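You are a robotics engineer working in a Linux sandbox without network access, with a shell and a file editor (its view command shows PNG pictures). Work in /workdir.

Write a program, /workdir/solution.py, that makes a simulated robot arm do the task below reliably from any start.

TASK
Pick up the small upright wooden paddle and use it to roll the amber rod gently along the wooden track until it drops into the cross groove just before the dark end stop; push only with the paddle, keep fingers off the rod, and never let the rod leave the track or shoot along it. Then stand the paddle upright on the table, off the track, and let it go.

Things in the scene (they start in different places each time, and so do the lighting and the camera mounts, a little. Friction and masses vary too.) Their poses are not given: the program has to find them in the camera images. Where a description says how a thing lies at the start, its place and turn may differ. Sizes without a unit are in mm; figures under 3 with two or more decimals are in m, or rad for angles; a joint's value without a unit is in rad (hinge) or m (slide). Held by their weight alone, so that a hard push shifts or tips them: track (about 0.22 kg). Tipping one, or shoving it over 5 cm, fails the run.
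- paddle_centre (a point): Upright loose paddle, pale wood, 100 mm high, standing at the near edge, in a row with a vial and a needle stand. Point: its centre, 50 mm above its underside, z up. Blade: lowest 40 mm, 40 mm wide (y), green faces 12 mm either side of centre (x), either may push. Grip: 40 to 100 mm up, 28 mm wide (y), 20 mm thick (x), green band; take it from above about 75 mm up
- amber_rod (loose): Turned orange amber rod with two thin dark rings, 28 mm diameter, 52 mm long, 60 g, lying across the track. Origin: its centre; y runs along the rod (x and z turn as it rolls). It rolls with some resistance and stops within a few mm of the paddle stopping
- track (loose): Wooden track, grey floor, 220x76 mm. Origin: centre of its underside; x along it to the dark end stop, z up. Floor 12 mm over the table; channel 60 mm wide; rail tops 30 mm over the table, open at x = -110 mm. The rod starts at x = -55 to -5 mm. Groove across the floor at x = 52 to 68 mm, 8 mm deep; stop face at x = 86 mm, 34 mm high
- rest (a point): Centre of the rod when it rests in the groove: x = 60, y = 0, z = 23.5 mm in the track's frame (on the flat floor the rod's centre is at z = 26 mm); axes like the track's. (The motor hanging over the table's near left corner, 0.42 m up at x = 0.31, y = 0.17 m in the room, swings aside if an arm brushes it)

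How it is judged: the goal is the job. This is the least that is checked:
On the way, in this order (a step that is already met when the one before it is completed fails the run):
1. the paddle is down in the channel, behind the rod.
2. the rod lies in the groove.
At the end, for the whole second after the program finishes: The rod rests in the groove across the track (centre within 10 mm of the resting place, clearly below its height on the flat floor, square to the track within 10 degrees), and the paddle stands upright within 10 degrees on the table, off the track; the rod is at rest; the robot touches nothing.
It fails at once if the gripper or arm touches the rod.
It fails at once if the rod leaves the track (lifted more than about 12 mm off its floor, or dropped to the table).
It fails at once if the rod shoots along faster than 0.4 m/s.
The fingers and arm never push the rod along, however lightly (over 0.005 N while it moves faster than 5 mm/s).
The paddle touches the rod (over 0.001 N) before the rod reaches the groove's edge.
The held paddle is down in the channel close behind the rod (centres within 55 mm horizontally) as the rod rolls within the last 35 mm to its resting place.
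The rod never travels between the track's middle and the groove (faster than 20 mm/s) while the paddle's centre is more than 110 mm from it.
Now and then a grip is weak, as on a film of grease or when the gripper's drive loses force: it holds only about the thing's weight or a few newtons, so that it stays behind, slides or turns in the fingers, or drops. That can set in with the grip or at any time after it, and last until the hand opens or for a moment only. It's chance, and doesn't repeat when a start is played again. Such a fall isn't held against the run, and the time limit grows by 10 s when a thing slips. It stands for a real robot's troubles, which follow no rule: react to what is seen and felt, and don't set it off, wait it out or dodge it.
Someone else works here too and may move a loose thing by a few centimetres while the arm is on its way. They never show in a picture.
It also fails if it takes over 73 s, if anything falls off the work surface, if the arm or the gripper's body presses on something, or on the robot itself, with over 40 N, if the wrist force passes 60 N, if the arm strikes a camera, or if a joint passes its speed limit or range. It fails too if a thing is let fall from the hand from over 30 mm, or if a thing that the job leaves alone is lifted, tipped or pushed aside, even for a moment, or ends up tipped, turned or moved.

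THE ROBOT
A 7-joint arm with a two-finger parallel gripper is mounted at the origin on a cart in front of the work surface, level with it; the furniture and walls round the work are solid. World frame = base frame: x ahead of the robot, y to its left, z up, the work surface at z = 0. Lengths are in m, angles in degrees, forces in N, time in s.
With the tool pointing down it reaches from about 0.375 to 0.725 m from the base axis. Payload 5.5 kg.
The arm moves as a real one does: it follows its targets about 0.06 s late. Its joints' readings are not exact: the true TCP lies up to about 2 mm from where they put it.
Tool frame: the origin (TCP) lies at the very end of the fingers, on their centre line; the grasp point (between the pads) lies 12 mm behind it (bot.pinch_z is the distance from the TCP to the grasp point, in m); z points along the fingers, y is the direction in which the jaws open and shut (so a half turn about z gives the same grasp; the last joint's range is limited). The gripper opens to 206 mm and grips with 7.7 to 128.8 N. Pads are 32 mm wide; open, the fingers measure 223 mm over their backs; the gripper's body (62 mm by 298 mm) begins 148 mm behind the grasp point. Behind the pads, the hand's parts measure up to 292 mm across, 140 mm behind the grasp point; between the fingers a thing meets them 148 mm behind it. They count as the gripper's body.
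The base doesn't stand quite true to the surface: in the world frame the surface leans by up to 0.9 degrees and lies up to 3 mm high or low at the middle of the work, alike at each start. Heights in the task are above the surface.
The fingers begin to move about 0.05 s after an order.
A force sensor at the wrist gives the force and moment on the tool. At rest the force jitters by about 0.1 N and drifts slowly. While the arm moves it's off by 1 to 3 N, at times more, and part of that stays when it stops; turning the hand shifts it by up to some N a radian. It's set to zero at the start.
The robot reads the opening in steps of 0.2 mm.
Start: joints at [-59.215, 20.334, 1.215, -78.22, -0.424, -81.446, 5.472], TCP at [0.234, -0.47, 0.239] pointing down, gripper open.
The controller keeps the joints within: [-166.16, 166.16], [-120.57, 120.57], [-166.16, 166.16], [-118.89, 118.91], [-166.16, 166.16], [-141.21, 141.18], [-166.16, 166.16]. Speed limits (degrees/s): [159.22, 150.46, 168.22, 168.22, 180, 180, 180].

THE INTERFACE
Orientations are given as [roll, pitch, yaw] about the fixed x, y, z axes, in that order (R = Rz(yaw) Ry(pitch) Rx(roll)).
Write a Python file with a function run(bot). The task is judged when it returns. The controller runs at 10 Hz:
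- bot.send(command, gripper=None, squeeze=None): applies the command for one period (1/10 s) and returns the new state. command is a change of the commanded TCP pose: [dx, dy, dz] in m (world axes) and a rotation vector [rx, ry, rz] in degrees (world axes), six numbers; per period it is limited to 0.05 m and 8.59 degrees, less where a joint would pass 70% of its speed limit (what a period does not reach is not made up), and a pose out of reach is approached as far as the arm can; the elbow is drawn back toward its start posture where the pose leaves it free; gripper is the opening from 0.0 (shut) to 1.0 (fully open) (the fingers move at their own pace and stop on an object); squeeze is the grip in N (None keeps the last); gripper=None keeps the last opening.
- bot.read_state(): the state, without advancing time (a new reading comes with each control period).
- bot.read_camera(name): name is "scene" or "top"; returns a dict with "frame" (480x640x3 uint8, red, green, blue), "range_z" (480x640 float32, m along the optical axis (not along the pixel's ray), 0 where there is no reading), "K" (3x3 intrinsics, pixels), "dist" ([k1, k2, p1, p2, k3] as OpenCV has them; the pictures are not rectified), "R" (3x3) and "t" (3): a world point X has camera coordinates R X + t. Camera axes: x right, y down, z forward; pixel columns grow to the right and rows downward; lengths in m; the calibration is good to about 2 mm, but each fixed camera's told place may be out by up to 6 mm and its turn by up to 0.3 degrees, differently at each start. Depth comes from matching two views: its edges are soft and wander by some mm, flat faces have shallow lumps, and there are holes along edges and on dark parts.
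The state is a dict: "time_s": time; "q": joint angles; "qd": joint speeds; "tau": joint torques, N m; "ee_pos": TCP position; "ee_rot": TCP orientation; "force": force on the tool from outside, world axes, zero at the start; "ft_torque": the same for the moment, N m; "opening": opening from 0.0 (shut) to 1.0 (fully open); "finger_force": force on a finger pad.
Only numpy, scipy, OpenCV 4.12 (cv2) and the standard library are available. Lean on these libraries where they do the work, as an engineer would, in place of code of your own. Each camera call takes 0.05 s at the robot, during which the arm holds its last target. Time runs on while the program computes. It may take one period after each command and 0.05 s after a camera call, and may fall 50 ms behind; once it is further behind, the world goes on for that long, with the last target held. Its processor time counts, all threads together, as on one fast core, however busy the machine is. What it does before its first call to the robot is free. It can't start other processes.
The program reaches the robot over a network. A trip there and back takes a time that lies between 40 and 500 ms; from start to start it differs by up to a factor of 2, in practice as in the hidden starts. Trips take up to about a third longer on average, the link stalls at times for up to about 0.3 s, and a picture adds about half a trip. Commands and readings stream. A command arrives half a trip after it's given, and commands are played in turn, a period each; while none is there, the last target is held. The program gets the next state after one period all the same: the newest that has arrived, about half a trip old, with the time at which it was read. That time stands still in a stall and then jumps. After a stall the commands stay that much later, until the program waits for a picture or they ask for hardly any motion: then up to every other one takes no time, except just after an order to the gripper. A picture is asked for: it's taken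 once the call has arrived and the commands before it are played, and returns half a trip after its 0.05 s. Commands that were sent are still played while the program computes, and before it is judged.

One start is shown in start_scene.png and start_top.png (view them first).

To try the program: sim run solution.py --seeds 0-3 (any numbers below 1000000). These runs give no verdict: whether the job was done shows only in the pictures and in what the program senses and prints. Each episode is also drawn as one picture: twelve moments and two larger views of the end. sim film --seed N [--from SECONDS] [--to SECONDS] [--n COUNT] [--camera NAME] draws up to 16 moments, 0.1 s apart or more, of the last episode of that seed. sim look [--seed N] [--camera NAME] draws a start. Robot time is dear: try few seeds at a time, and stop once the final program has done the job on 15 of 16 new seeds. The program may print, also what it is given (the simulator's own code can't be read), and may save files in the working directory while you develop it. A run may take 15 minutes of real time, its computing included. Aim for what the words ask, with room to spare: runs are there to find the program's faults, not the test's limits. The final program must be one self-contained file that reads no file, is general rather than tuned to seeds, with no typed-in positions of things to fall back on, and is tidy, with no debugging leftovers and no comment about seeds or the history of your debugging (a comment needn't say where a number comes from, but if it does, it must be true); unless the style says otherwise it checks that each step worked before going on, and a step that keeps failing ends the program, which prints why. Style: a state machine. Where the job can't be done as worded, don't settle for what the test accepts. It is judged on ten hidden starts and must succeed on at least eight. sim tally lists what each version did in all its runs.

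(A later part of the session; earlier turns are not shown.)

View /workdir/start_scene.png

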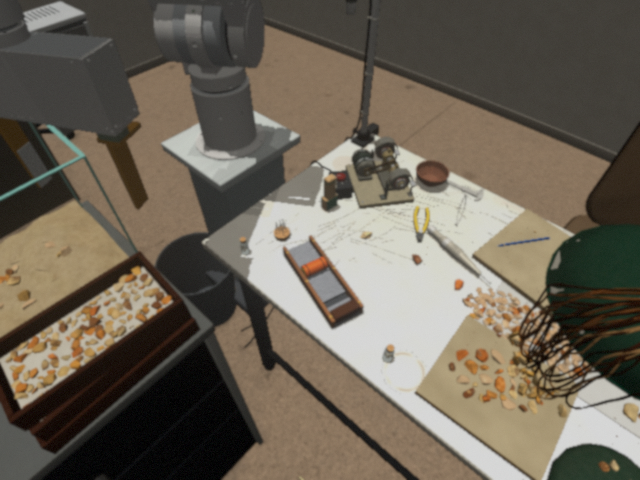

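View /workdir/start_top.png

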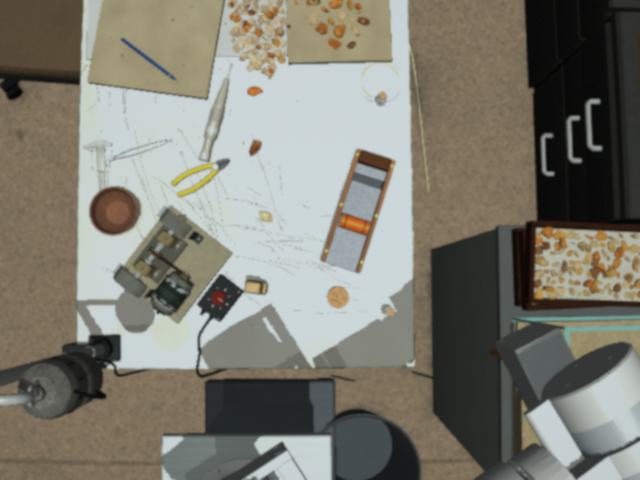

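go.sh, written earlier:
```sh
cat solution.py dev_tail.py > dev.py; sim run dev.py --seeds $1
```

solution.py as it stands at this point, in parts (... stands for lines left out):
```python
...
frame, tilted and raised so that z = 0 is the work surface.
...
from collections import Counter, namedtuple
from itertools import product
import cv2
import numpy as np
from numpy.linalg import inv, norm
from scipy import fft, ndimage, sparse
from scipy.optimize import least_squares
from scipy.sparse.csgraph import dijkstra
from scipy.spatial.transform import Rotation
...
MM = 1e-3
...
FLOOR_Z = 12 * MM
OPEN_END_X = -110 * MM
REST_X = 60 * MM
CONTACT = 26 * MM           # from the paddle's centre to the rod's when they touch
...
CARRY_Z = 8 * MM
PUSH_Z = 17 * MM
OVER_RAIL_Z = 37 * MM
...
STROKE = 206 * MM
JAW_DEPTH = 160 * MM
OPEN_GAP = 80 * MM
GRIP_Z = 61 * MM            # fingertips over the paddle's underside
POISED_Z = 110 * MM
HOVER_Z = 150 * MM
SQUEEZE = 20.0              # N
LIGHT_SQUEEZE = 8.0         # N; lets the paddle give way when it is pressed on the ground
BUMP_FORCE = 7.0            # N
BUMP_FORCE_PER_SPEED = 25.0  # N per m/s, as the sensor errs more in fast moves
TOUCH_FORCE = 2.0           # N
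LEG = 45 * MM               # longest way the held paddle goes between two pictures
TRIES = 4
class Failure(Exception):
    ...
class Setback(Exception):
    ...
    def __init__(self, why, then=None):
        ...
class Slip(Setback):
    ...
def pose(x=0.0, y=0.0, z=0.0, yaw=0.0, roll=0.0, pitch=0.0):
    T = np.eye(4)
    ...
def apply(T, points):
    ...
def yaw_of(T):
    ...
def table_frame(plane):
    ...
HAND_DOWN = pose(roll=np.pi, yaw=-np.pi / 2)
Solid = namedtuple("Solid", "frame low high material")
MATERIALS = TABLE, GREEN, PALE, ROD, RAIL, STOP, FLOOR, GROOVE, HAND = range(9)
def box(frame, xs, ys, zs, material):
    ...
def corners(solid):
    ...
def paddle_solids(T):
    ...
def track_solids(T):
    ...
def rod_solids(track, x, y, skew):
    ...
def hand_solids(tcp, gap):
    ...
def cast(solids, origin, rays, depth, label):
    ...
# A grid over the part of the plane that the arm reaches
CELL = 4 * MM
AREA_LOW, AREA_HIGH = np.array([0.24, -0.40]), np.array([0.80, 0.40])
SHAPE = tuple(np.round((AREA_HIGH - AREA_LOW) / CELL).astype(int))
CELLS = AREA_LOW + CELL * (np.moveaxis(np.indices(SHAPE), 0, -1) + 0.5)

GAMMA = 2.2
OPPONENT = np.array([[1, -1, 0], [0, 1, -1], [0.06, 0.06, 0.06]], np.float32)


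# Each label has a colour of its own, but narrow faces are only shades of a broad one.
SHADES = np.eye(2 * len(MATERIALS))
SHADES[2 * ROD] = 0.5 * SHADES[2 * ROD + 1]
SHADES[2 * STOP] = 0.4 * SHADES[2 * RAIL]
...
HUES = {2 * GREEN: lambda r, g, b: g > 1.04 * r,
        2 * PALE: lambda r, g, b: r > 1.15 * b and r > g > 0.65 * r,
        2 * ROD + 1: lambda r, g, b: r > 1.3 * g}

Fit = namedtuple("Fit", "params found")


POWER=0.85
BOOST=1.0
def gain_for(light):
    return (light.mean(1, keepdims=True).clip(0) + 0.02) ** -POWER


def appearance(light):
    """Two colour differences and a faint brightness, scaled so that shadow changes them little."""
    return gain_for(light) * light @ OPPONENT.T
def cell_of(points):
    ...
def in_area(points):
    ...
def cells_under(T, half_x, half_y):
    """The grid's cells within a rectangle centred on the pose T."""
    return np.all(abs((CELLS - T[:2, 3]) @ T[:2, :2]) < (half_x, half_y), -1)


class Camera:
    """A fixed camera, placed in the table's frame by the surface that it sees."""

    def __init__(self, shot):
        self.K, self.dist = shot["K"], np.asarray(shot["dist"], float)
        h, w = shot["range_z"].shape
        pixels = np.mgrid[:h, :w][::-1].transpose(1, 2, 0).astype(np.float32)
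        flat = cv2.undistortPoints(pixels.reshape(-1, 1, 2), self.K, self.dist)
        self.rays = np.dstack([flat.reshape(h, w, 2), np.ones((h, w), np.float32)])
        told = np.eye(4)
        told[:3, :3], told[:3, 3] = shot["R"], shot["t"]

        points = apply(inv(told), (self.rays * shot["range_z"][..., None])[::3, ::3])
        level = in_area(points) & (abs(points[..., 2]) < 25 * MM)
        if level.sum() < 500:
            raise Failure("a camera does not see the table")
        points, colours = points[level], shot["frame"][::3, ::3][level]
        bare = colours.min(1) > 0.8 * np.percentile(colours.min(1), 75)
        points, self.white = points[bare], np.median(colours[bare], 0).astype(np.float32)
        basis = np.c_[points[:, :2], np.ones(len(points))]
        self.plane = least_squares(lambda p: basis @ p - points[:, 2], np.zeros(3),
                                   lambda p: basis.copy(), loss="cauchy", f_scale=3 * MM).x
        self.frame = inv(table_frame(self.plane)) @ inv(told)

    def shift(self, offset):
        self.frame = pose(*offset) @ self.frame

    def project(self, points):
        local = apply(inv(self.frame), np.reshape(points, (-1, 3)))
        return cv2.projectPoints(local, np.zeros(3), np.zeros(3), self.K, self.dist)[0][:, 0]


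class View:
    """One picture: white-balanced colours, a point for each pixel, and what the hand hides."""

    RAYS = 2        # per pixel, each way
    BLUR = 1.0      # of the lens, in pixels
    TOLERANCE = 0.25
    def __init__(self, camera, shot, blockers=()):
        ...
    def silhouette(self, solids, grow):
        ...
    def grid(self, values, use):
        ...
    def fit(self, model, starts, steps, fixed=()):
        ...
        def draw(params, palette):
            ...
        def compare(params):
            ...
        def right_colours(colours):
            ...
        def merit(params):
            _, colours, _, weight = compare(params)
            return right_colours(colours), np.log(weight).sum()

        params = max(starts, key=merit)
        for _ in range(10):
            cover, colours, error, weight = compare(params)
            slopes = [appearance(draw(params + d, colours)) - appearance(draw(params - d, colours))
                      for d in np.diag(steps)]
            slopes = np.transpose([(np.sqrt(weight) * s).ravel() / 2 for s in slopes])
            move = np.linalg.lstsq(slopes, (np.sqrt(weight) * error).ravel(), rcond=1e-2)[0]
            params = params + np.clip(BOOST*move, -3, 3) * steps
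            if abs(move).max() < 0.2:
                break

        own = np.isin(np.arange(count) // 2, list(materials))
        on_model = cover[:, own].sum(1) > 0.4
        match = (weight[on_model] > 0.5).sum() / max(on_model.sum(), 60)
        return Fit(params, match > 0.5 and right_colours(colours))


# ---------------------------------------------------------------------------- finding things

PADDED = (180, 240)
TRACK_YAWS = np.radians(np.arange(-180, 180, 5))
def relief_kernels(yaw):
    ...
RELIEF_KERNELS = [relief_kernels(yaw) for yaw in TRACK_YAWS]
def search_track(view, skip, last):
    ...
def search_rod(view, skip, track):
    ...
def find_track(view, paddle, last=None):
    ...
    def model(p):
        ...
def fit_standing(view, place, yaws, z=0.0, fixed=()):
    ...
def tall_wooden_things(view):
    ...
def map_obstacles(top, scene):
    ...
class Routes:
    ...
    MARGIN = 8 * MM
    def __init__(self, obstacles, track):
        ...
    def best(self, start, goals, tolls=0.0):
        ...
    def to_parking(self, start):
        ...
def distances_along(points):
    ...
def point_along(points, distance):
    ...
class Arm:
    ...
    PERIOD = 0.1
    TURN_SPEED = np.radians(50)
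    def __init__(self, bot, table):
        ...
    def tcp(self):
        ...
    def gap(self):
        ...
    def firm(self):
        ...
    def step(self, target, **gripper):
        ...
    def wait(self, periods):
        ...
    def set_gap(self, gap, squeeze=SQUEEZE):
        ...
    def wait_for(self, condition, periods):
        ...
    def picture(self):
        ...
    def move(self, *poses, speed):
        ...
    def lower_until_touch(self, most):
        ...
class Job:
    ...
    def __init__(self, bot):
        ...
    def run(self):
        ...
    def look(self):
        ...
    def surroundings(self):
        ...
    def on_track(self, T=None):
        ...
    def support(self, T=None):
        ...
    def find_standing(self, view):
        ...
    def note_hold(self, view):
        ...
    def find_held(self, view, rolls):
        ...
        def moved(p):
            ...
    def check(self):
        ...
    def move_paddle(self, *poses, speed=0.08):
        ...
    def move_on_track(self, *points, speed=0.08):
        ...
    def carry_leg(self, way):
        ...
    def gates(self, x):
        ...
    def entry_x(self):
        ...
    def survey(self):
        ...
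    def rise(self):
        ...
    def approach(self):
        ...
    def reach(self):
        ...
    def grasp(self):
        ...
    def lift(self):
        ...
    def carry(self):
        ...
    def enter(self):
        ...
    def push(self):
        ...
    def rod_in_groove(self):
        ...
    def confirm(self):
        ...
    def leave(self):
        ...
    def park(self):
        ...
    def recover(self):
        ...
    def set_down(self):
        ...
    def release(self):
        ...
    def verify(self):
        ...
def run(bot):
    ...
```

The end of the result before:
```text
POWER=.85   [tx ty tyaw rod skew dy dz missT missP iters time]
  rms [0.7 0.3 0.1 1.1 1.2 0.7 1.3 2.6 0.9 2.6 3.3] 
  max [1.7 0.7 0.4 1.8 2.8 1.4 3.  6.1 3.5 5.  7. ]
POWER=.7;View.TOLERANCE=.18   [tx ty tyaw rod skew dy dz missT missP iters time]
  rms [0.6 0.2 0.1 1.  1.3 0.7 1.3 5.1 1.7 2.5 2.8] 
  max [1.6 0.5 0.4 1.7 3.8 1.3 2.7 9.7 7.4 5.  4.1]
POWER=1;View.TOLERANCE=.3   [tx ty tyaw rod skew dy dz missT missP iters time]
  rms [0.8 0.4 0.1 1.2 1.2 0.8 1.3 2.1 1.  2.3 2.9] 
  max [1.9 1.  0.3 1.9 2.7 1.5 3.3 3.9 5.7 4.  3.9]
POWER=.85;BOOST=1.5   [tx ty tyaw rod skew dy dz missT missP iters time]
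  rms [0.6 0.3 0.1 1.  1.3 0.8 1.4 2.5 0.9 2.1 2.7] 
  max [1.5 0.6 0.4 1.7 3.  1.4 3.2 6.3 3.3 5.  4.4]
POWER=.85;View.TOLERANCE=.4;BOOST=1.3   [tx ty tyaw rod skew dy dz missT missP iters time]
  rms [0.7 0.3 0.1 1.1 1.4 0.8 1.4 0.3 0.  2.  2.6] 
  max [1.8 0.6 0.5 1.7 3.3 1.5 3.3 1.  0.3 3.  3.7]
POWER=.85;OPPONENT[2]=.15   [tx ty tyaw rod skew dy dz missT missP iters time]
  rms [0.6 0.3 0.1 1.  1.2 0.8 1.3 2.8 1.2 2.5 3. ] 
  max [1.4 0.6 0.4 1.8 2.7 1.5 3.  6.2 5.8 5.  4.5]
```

```bash
cd /workdir; python3 - <<'E'
s=open('solution.py').read()
def rep(a,b):
    global s
    assert s.count(a)==1,(s.count(a),a); s=s.replace(a,b)
rep("POWER=0.85\nBOOST=1.0\n","");rep("** -POWER","** -0.8");rep("BOOST*move","move");rep("TOLERANCE = 0.25","TOLERANCE = 0.22    # colour error at which a pixel counts only half");rep("[0.06, 0.06, 0.06]","[0.1, 0.1, 0.1]");rep("match > 0.5 and","match > 0.7 and")
open('solution.py','w').write(s)
E
export OMP_NUM_THREADS=1; python3 t6.py | tail -n +33 | cut -c1-100 | paste -sd' ' | sed -E 's/ +/ /g; s/ (hover|down|shut|lift|hop|in|mid|end|back|out|low|set|done) /\n\1 /g'; sh go.sh 3-8
```

```text
 fit 6 [ 430.36 -115.74 -500.79] True 0.04s fit 1 [ 614.18 -179.5 -494.29 -7.14 1.29 3.97] True 0.21s fit 2 [ 606.44 -171.78 -494.78 -5.76 0.22 1.28] True 0.58s
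hover fit 3 [ 426.17 -111.4 -502.91] True 0.04s fit 2 [ 610.39 -175.91 -495.01 -7.42 1.54 2.12] True 0.24s
down SETBACK no upright paddle is seen
shut fit 3 [-4.63 -0.04] True 0.03s
lift fit 2 [ 614.6 -178.11 -495.07 -7.49 1.6 3.78] True 0.35s fit 3 [-0.14 -0.12 7.71] True 0.02s fit 4 [ -0.2 -14.12 12.74] True 0.04s fit 21 [ -23.54 4.84 -373.73] True 0.16s
hop fit 2 [ 614.92 -178.28 -493.78 -7.38 0.06 -16.35] True 0.15s fit 5 [ 0.51 -1.3 10.65] True 0.04s fit 7 [ 0.57 -15.35 9.44] True 0.04s fit 42 [ -23.46 3.33 -384.15] True 0.31s
in fit 2 [ 614.96 -178.33 -493.81 -7.46 0.1 -19.43] True 0.16s fit 3 [ 0.26 -1.45 20.1 ] True 0.04s fit 5 [ 0.31 -15.42 11.82] True 0.05s fit 28 [ -23.67 3.34 -380.16] True 0.19s
mid fit 2 [ 614.52 -177.84 -495.37 27.16 -0.31 -32.33] True 0.21s fit 3 [ 0.69 -2.53 19.6 ] True 0.05s fit 5 [ 0.72 -16.32 19.47] True 0.05s fit 28 [ -23.67 2.31 -386.95] True 0.16s
end fit 2 [ 613.96 -177.52 -493.44 60.72 -0.24 -27.73] True 0.21s fit 3 [ 0.89 -2.65 30.41] True 0.04s fit 5 [ 0.78 -16.63 27.78] True 0.03s fit 28 [ -23.61 1.78 -370.79] True 0.15s
back fit 2 [ 613.63 -177.17 -493.96 61.17 -0.4 -24.91] True 0.20s fit 3 [ 0.75 -2. 19.77] True 0.04s fit 5 [ 0.71 -15.89 14.89] True 0.04s fit 28 [ -23.5 2.65 -389.17] True 0.17s
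out fit 2 [ 614.57 -177.82 -493.3 59.5 0.86 -2.67] True 0.19s fit 6 [ 1.37 -1.82 21.03] True 0.03s fit 7 [ 1.41 -15.84 19.97] True 0.05s fit 42 [ -22.84 2.43 -378.2 ] True 0.26s
low fit 2 [ 614.61 -177.87 -493.1 59.44 0.86 -2.13] True 0.14s fit 1 [ 1.63 -1.96 31.63] True 0.02s fit 3 [ 1.66 -16.05 32.45] True 0.03s fit 14 [ -22.6 2.26 -372.62] True 0.08s
set fit 2 [ 614.63 -177.89 -493.33 59.43 0.88 -3.01] True 0.11s fit 1 [ 1.68 -1.55 18.75] True 0.03s fit 3 [ 1.68 -15.59 16.9 ] True 0.03s fit 14 [ -22.36 2.61 -376.57] True 0.10s
done fit 3 [ 667.69 -103.81 -497.58] True 0.05s fit 2 [ 614.64 -177.89 -493.26 59.42 0.85 -2.4 ] True 0.16s fit 6 [ 463.42 -91.32 -206.57] True 0.06s fit 1 [ 605.97 -191.62 -548.67 -15.98 2.91 7.38] True 0.30s fit 2 [ 611.44 -192.79 -548.43 -14.06 1.99 -3.17] True 0.72s
hover fit 3 [ 466.12 -91.76 -228.53] True 0.05s fit 2 [ 608.83 -192.59 -545.92 -14.93 1.91 -11.68] True 0.24s
down fit 3 [ 466.42 -90.42 -284.81] True 0.04s fit 2 [ 608.85 -192.8 -543.82 -15.01 1.28 -9.73] True 0.25s
shut fit 3 [-1.14 1.71] True 0.02s
lift fit 2 [ 610.01 -193.06 -544.21 -15.02 1.36 -11.35] True 0.23s fit 3 [ 0.02 -0.25 -12.92] True 0.02s fit 4 [ 0.02 -14.27 -9.46] True 0.04s fit 21 [ -23.39 4.49 -417.22] True 0.19s
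hop fit 2 [ 609.85 -192.73 -544.14 -14.74 1.68 -9.47] True 0.25s fit 5 [-0.7 -0.17 17.12] True 0.03s fit 7 [ -0.61 -14.25 5.61] True 0.05s fit 42 [ -24.1 4.75 -388.87] True 0.31s
in fit 2 [ 609.75 -192.58 -544.79 -14.6 1.64 -9.79] True 0.22s fit 3 [-0.59 -0.25 -3.7 ] True 0.03s fit 5 [ -0.7 -14.34 -2.93] True 0.04s fit 28 [ -24.06 5.11 -409.06] True 0.22s
mid fit 2 [ 609.33 -192.16 -546.62 28.17 1.11 -10. ] True 0.26s fit 3 [ -1.02 -1.65 -19.23] True 0.03s fit 5 [ -1.04 -15.73 -21.01] True 0.03s fit 28 [ -25.12 3.27 -415.52] True 0.17s
end fit 2 [ 609.03 -191.47 -547.79 61.67 0.43 4.16] True 0.38s fit 3 [ -0.92 -2.03 -12. ] True 0.03s fit 5 [ -0.96 -16.08 -17.81] True 0.05s fit 28 [ -25.03 3.16 -413.98] True 0.20s
back fit 2 [ 609.51 -192.14 -546.64 60.36 0.88 -4.15] True 0.29s fit 3 [ -0.62 -1.57 -20.92] True 0.04s fit 5 [ -0.65 -15.65 -17.92] True 0.03s fit 28 [ -24.65 3.36 -416.89] True 0.15s
out fit 2 [ 609.15 -192.13 -546.03 60.86 1.43 0.26] True 0.24s fit 6 [ 0.21 -2.09 -5.69] True 0.06s fit 7 [ 0.13 -16.11 -3.77] True 0.04s fit 42 [ -24.19 2.56 -405.15] True 0.30s
low fit 2 [ 609.35 -192.22 -544.79 60.61 0.54 1.05] True 0.25s fit 1 [ 0.13 -2.05 7.29] True 0.03s fit 3 [ 0.09 -16.08 5.51] True 0.02s fit 14 [ -24.15 2.73 -397.63] True 0.11s
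set fit 2 [ 609.35 -192.24 -545.34 60.56 0.39 1.9 ] True 0.20s fit 1 [-0.05 -1.76 10.85] True 0.02s fit 3 [ -0.07 -15.83 11.32] True 0.02s fit 14 [ -24.23 3.05 -389.44] True 0.08s
done fit 3 [ 670.2 -123.34 -523.83] True 0.03s fit 2 [ 609.12 -191.97 -545.16 61.06 1.33 -0.74] True 0.12s
seed 3: ran (42.66 s, 3.28 s of it while the program computed)
  peaks (forces smoothed over 0.04 s; joint_speed as a share of its limit): {'wrist_N': 15.13, 'joint_speed': 0.36}; upsets: ['paddle was moved 25 mm at 3.7 s']
  printed:
    survey@0.0 rise@0.7 approach@2.8 reach@4.8 grasp@5.8 lift@7.8 carry@9.4 [0.2,-1.4,0d p-207,-163,10 r-46 f-1.4] carry@10.6 [0.3,-1.6,0d p-197,-126,6 r-46 f-1.6] carry@11.8 [0.5,-2.0,0d p-169,-104,8 r-46 f-1.4] carry@13.1 [0.7,-2.0,1d p-153,-73,8 r-46 f-1.3] carry@14.3 [1.2,-2.5,1d p-142,-36,8 r-46 f-1.5] enter@15.9 [1.4,-2.9,0d p-134,-0,17 r-45 f-1.4] push@17.3 [1.7,-2.7,1d p-110,-2,17 r-45 f-1.5] push@19.1 [2.1,-3.8,-0d p-69,-0,17 r-35 f-1.4] push@20.9 [2.5,-4.4,0d p-26,-0,17 r9 f-1.5] push@22.5 [2.8,-4.9,1d p15,-0,17 r50 f-1.5]
    push: the paddle slid 3 mm aside and 5 mm down
    done: the rod rests in the groove and the paddle stands on the table
    recover@23.0 [2.8,-5.0,-0d p15,-0,17 r50 f-1.3] set_down@23.6 release@25.7 verify@27.1 approach@27.5 reach@28.2 grasp@29.2 lift@31.2 confirm@31.5 [-0.6,-0.0,-0d p19,1,16 r61 f-1.5] leave@31.8 [-0.2,0.1,0d p-57,-3,18 r61 f-1.6] [-0.3,0.1,-1d p-136,0,17 r58 f-1.6] park@35.6 [-0.6,0.2,1d p-134,-0,7 r58 f-1.4] park@36.5 [-0.3,0.1,1d p-145,24,8 r58 f-1.6] [0.2,-0.5,1d p-149,45,9 r58 f-1.3] set_down@37.9 release@39.2 verify@40.8
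    track range [3.3 2.8 0.5] at [ 620. -207.  -28.] rod [58.1  1.1  0.2] paddle [-149.   42.    0.]
    data/r_18022092031.pkl
seed 4: ran (35.1 s, 3.17 s of it while the program computed)
  peaks (forces smoothed over 0.04 s; joint_speed as a share of its limit): {'wrist_N': 17.79, 'joint_speed': 0.42}
  printed:
    done: the rod rests in the groove and the paddle stands on the table
    survey@0.0 rise@1.2 approach@4.2 reach@6.3 grasp@7.3 lift@9.3 carry@10.6 [-0.3,-0.7,1d p-215,66,9 r-45 f-0.8] carry@11.9 [-0.7,-1.0,2d p-200,31,7 r-46 f-1.6] carry@13.1 [-1.2,-1.0,1d p-170,14,8 r-45 f-1.4] enter@14.7 [-1.0,-1.5,2d p-133,1,18 r-45 f-1.5] push@15.9 [-0.7,-1.7,3d p-111,-1,16 r-45 f-1.6] push@17.8 [-0.1,-2.8,3d p-69,0,17 r-38 f-1.4] push@19.6 [-0.2,-3.3,2d p-27,0,17 r6 f-1.4] push@21.5 [0.4,-4.2,1d p15,-0,17 r48 f-1.4] confirm@24.4 [-0.1,-3.2,1d p14,-1,18 r59 f-1.3] leave@24.8 [0.0,-2.1,2d p-60,1,17 r59 f-1.5] [-0.5,-1.5,2d p-134,-0,17 r59 f-1.5] park@28.4 [-0.5,-1.3,1d p-135,-0,7 r59 f-1.6] [-0.7,-1.0,1d p-154,2,8 r59 f-1.7] set_down@29.8 release@31.5 verify@33.1
    track range [0.5 0.4 0.2] at [ 591. -170.  -25.] rod [58.5  0.9  0.1] paddle [-149.   -0.    0.]
    data/r_18009155993.pkl
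seed 5: ran (32.65 s, 3.08 s of it while the program computed)
  peaks (forces smoothed over 0.04 s; joint_speed as a share of its limit): {'wrist_N': 16.15, 'joint_speed': 0.44}
  printed:
    done: the rod rests in the groove and the paddle stands on the table
    survey@0.0 rise@1.5 approach@3.8 reach@5.8 grasp@6.8 lift@8.8 carry@10.0 [0.0,-1.1,1d p-123,-115,10 r-54 f-1.5] carry@11.1 [-0.1,-1.2,1d p-105,-96,6 r-53 f-1.5] enter@12.8 [0.6,-1.2,-0d p-92,-70,39 r-54 f-1.5] push@15.2 [-0.1,-1.3,0d p-98,-1,14 r-54 f-1.6] push@17.0 [0.3,-1.8,1d p-58,1,19 r-23 f-1.4] push@18.7 [0.1,-2.3,0d p-21,-0,17 r13 f-1.5] push@20.3 [0.5,-2.4,1d p15,-0,17 r48 f-1.5] confirm@23.2 [0.5,-1.8,1d p13,-0,17 r58 f-1.4] leave@23.7 [0.5,-2.6,1d p16,1,39 r58 f-1.7] park@26.5 [1.9,-2.3,2d p10,68,4 r58 f-1.4] [1.6,-2.4,1d p17,90,10 r58 f-1.4] set_down@27.8 release@29.1 verify@30.7
    track range [0.9 0.7 0.2] at [ 541. -173.  -26.] rod [58.2  0.4  0.1] paddle [20. 88.  0.]
    data/r_18002316376.pkl
seed 6: ran (36.77 s, 2.98 s of it while the program computed)
  peaks (forces smoothed over 0.04 s; joint_speed as a share of its limit): {'wrist_N': 16.49, 'joint_speed': 0.39}
  printed:
    done: the rod rests in the groove and the paddle stands on the table
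    survey@0.0 rise@0.9 approach@3.2 reach@5.2 grasp@6.3 lift@8.3 carry@9.6 [0.0,-0.8,1d p-214,-87,9 r-48 f-0.8] carry@11.0 [0.0,-0.5,1d p-171,-75,7 r-48 f-0.7] carry@12.5 [0.2,-1.6,2d p-145,-42,8 r-48 f-1.0] enter@14.5 [0.5,-1.3,1d p-133,0,18 r-48 f-0.8] push@16.1 [0.4,-1.5,2d p-112,-1,15 r-48 f-0.8] push@18.0 [0.8,-2.5,1d p-70,0,17 r-38 f-0.8] push@19.9 [0.9,-2.7,0d p-28,0,17 r5 f-0.8] push@21.9 [1.4,-3.2,0d p15,0,17 r47 f-0.8] confirm@24.8 [0.2,-1.8,1d p14,-1,18 r60 f-0.4] leave@25.3 [1.0,-2.1,1d p-60,2,17 r59 f-0.9] [0.4,-1.3,0d p-134,-0,17 r59 f-1.1] park@28.9 [0.5,-1.9,2d p-135,-0,7 r59 f-0.6] park@30.0 [1.0,-1.6,2d p-140,29,9 r59 f-1.2] [1.0,-2.1,1d p-151,53,8 r59 f-1.1] set_down@31.6 release@33.2 verify@34.8
    track range [0.5 0.3 0.1] at [ 591. -218.  -14.] rod [59.4  0.8  0.5] paddle [-148.   51.    0.]
    data/r_18012061346.pkl
seed 7: ran (33.96 s, 2.8 s of it while the program computed)
  peaks (forces smoothed over 0.04 s; joint_speed as a share of its limit): {'wrist_N': 14.82, 'joint_speed': 0.48}
  printed:
    done: the rod rests in the groove and the paddle stands on the table
    survey@0.0 rise@0.7 approach@3.0 reach@5.1 grasp@6.1 lift@8.1 carry@9.2 [0.2,0.4,1d p-139,-108,10 r-41 f-1.0] carry@10.6 [0.4,-0.1,2d p-146,-71,7 r-41 f-1.3] carry@12.1 [0.4,0.6,1d p-152,-33,8 r-41 f-1.4] enter@14.0 [-0.3,-0.0,2d p-135,-0,16 r-40 f-1.1] push@15.3 [0.0,0.3,2d p-111,-0,17 r-40 f-1.3] push@17.2 [0.5,-0.5,3d p-69,0,17 r-40 f-1.4] push@19.0 [0.3,-0.6,2d p-27,0,17 r5 f-1.5] push@20.9 [0.4,-0.6,2d p15,0,17 r47 f-1.3] confirm@23.7 [0.3,-0.5,2d p14,-0,18 r60 f-1.6] leave@24.1 [0.5,-0.2,3d p-60,0,17 r59 f-0.9] [0.4,0.1,2d p-134,-0,17 r58 f-1.3] park@27.6 [0.6,0.0,2d p-135,-0,7 r58 f-1.3] [-0.1,0.4,2d p-152,4,8 r58 f-1.6] set_down@28.9 release@30.6 verify@32.1
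    track range [0.6 0.5 0.2] at [ 593. -193.  -27.] rod [58.2  2.   0. ] paddle [-147.    4.    0.]
    data/r_18074216771.pkl
seed 8: ran (35.94 s, 3.41 s of it while the program computed)
  peaks (forces smoothed over 0.04 s; joint_speed as a share of its limit): {'wrist_N': 16.15, 'joint_speed': 0.44}; upsets: ['paddle was moved 16 mm at 5.4 s']
  printed:
    done: the rod rests in the groove and the paddle stands on the table
    survey@0.0 rise@1.3 approach@3.9 reach@6.1 grasp@7.2 lift@9.3 carry@10.0 [-0.6,-0.2,-0d p-124,-91,9 r-12 f-1.2] carry@11.3 [0.7,-1.6,1d p-146,-66,7 r-13 f-1.2] carry@12.7 [0.2,0.1,1d p-150,-32,9 r-12 f-1.0] enter@14.5 [0.7,-1.4,2d p-134,1,16 r-12 f-1.9] push@15.9 [0.5,-1.3,1d p-111,-1,17 r-11 f-1.3] push@17.9 [0.6,-1.8,0d p-69,0,17 r-11 f-1.3] push@19.9 [0.8,-2.2,1d p-28,-0,17 r5 f-1.3] push@21.8 [0.9,-2.1,-0d p15,-0,17 r48 f-1.1] confirm@24.7 [-0.2,-1.8,0d p14,-0,18 r60 f-1.3] leave@25.2 [0.8,-1.8,0d p-61,1,16 r60 f-1.2] [0.3,-0.6,0d p-134,-0,17 r58 f-1.3] park@29.1 [0.5,-1.4,2d p-135,-0,7 r58 f-1.3] [0.1,-0.3,1d p-153,-24,9 r58 f-1.2] set_down@30.8 release@32.4 verify@34.0
    track range [1.1 0.6 0.3] at [ 563. -196.  -16.] rod [58.1  1.2  0.3] paddle [-151.  -24.    0.]
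    data/r_18085500151.pkl
seed 3 drawn, picture: /workdir/pics/film_22_3.png
seed 4 drawn, picture: /workdir/pics/film_22_4.png
seed 5 drawn, picture: /workdir/pics/film_22_5.png
seed 6 drawn, picture: /workdir/pics/film_22_6.png
seed 7 drawn, picture: /workdir/pics/film_22_7.png
seed 8 drawn, picture: /workdir/pics/film_22_8.png
6 run
```

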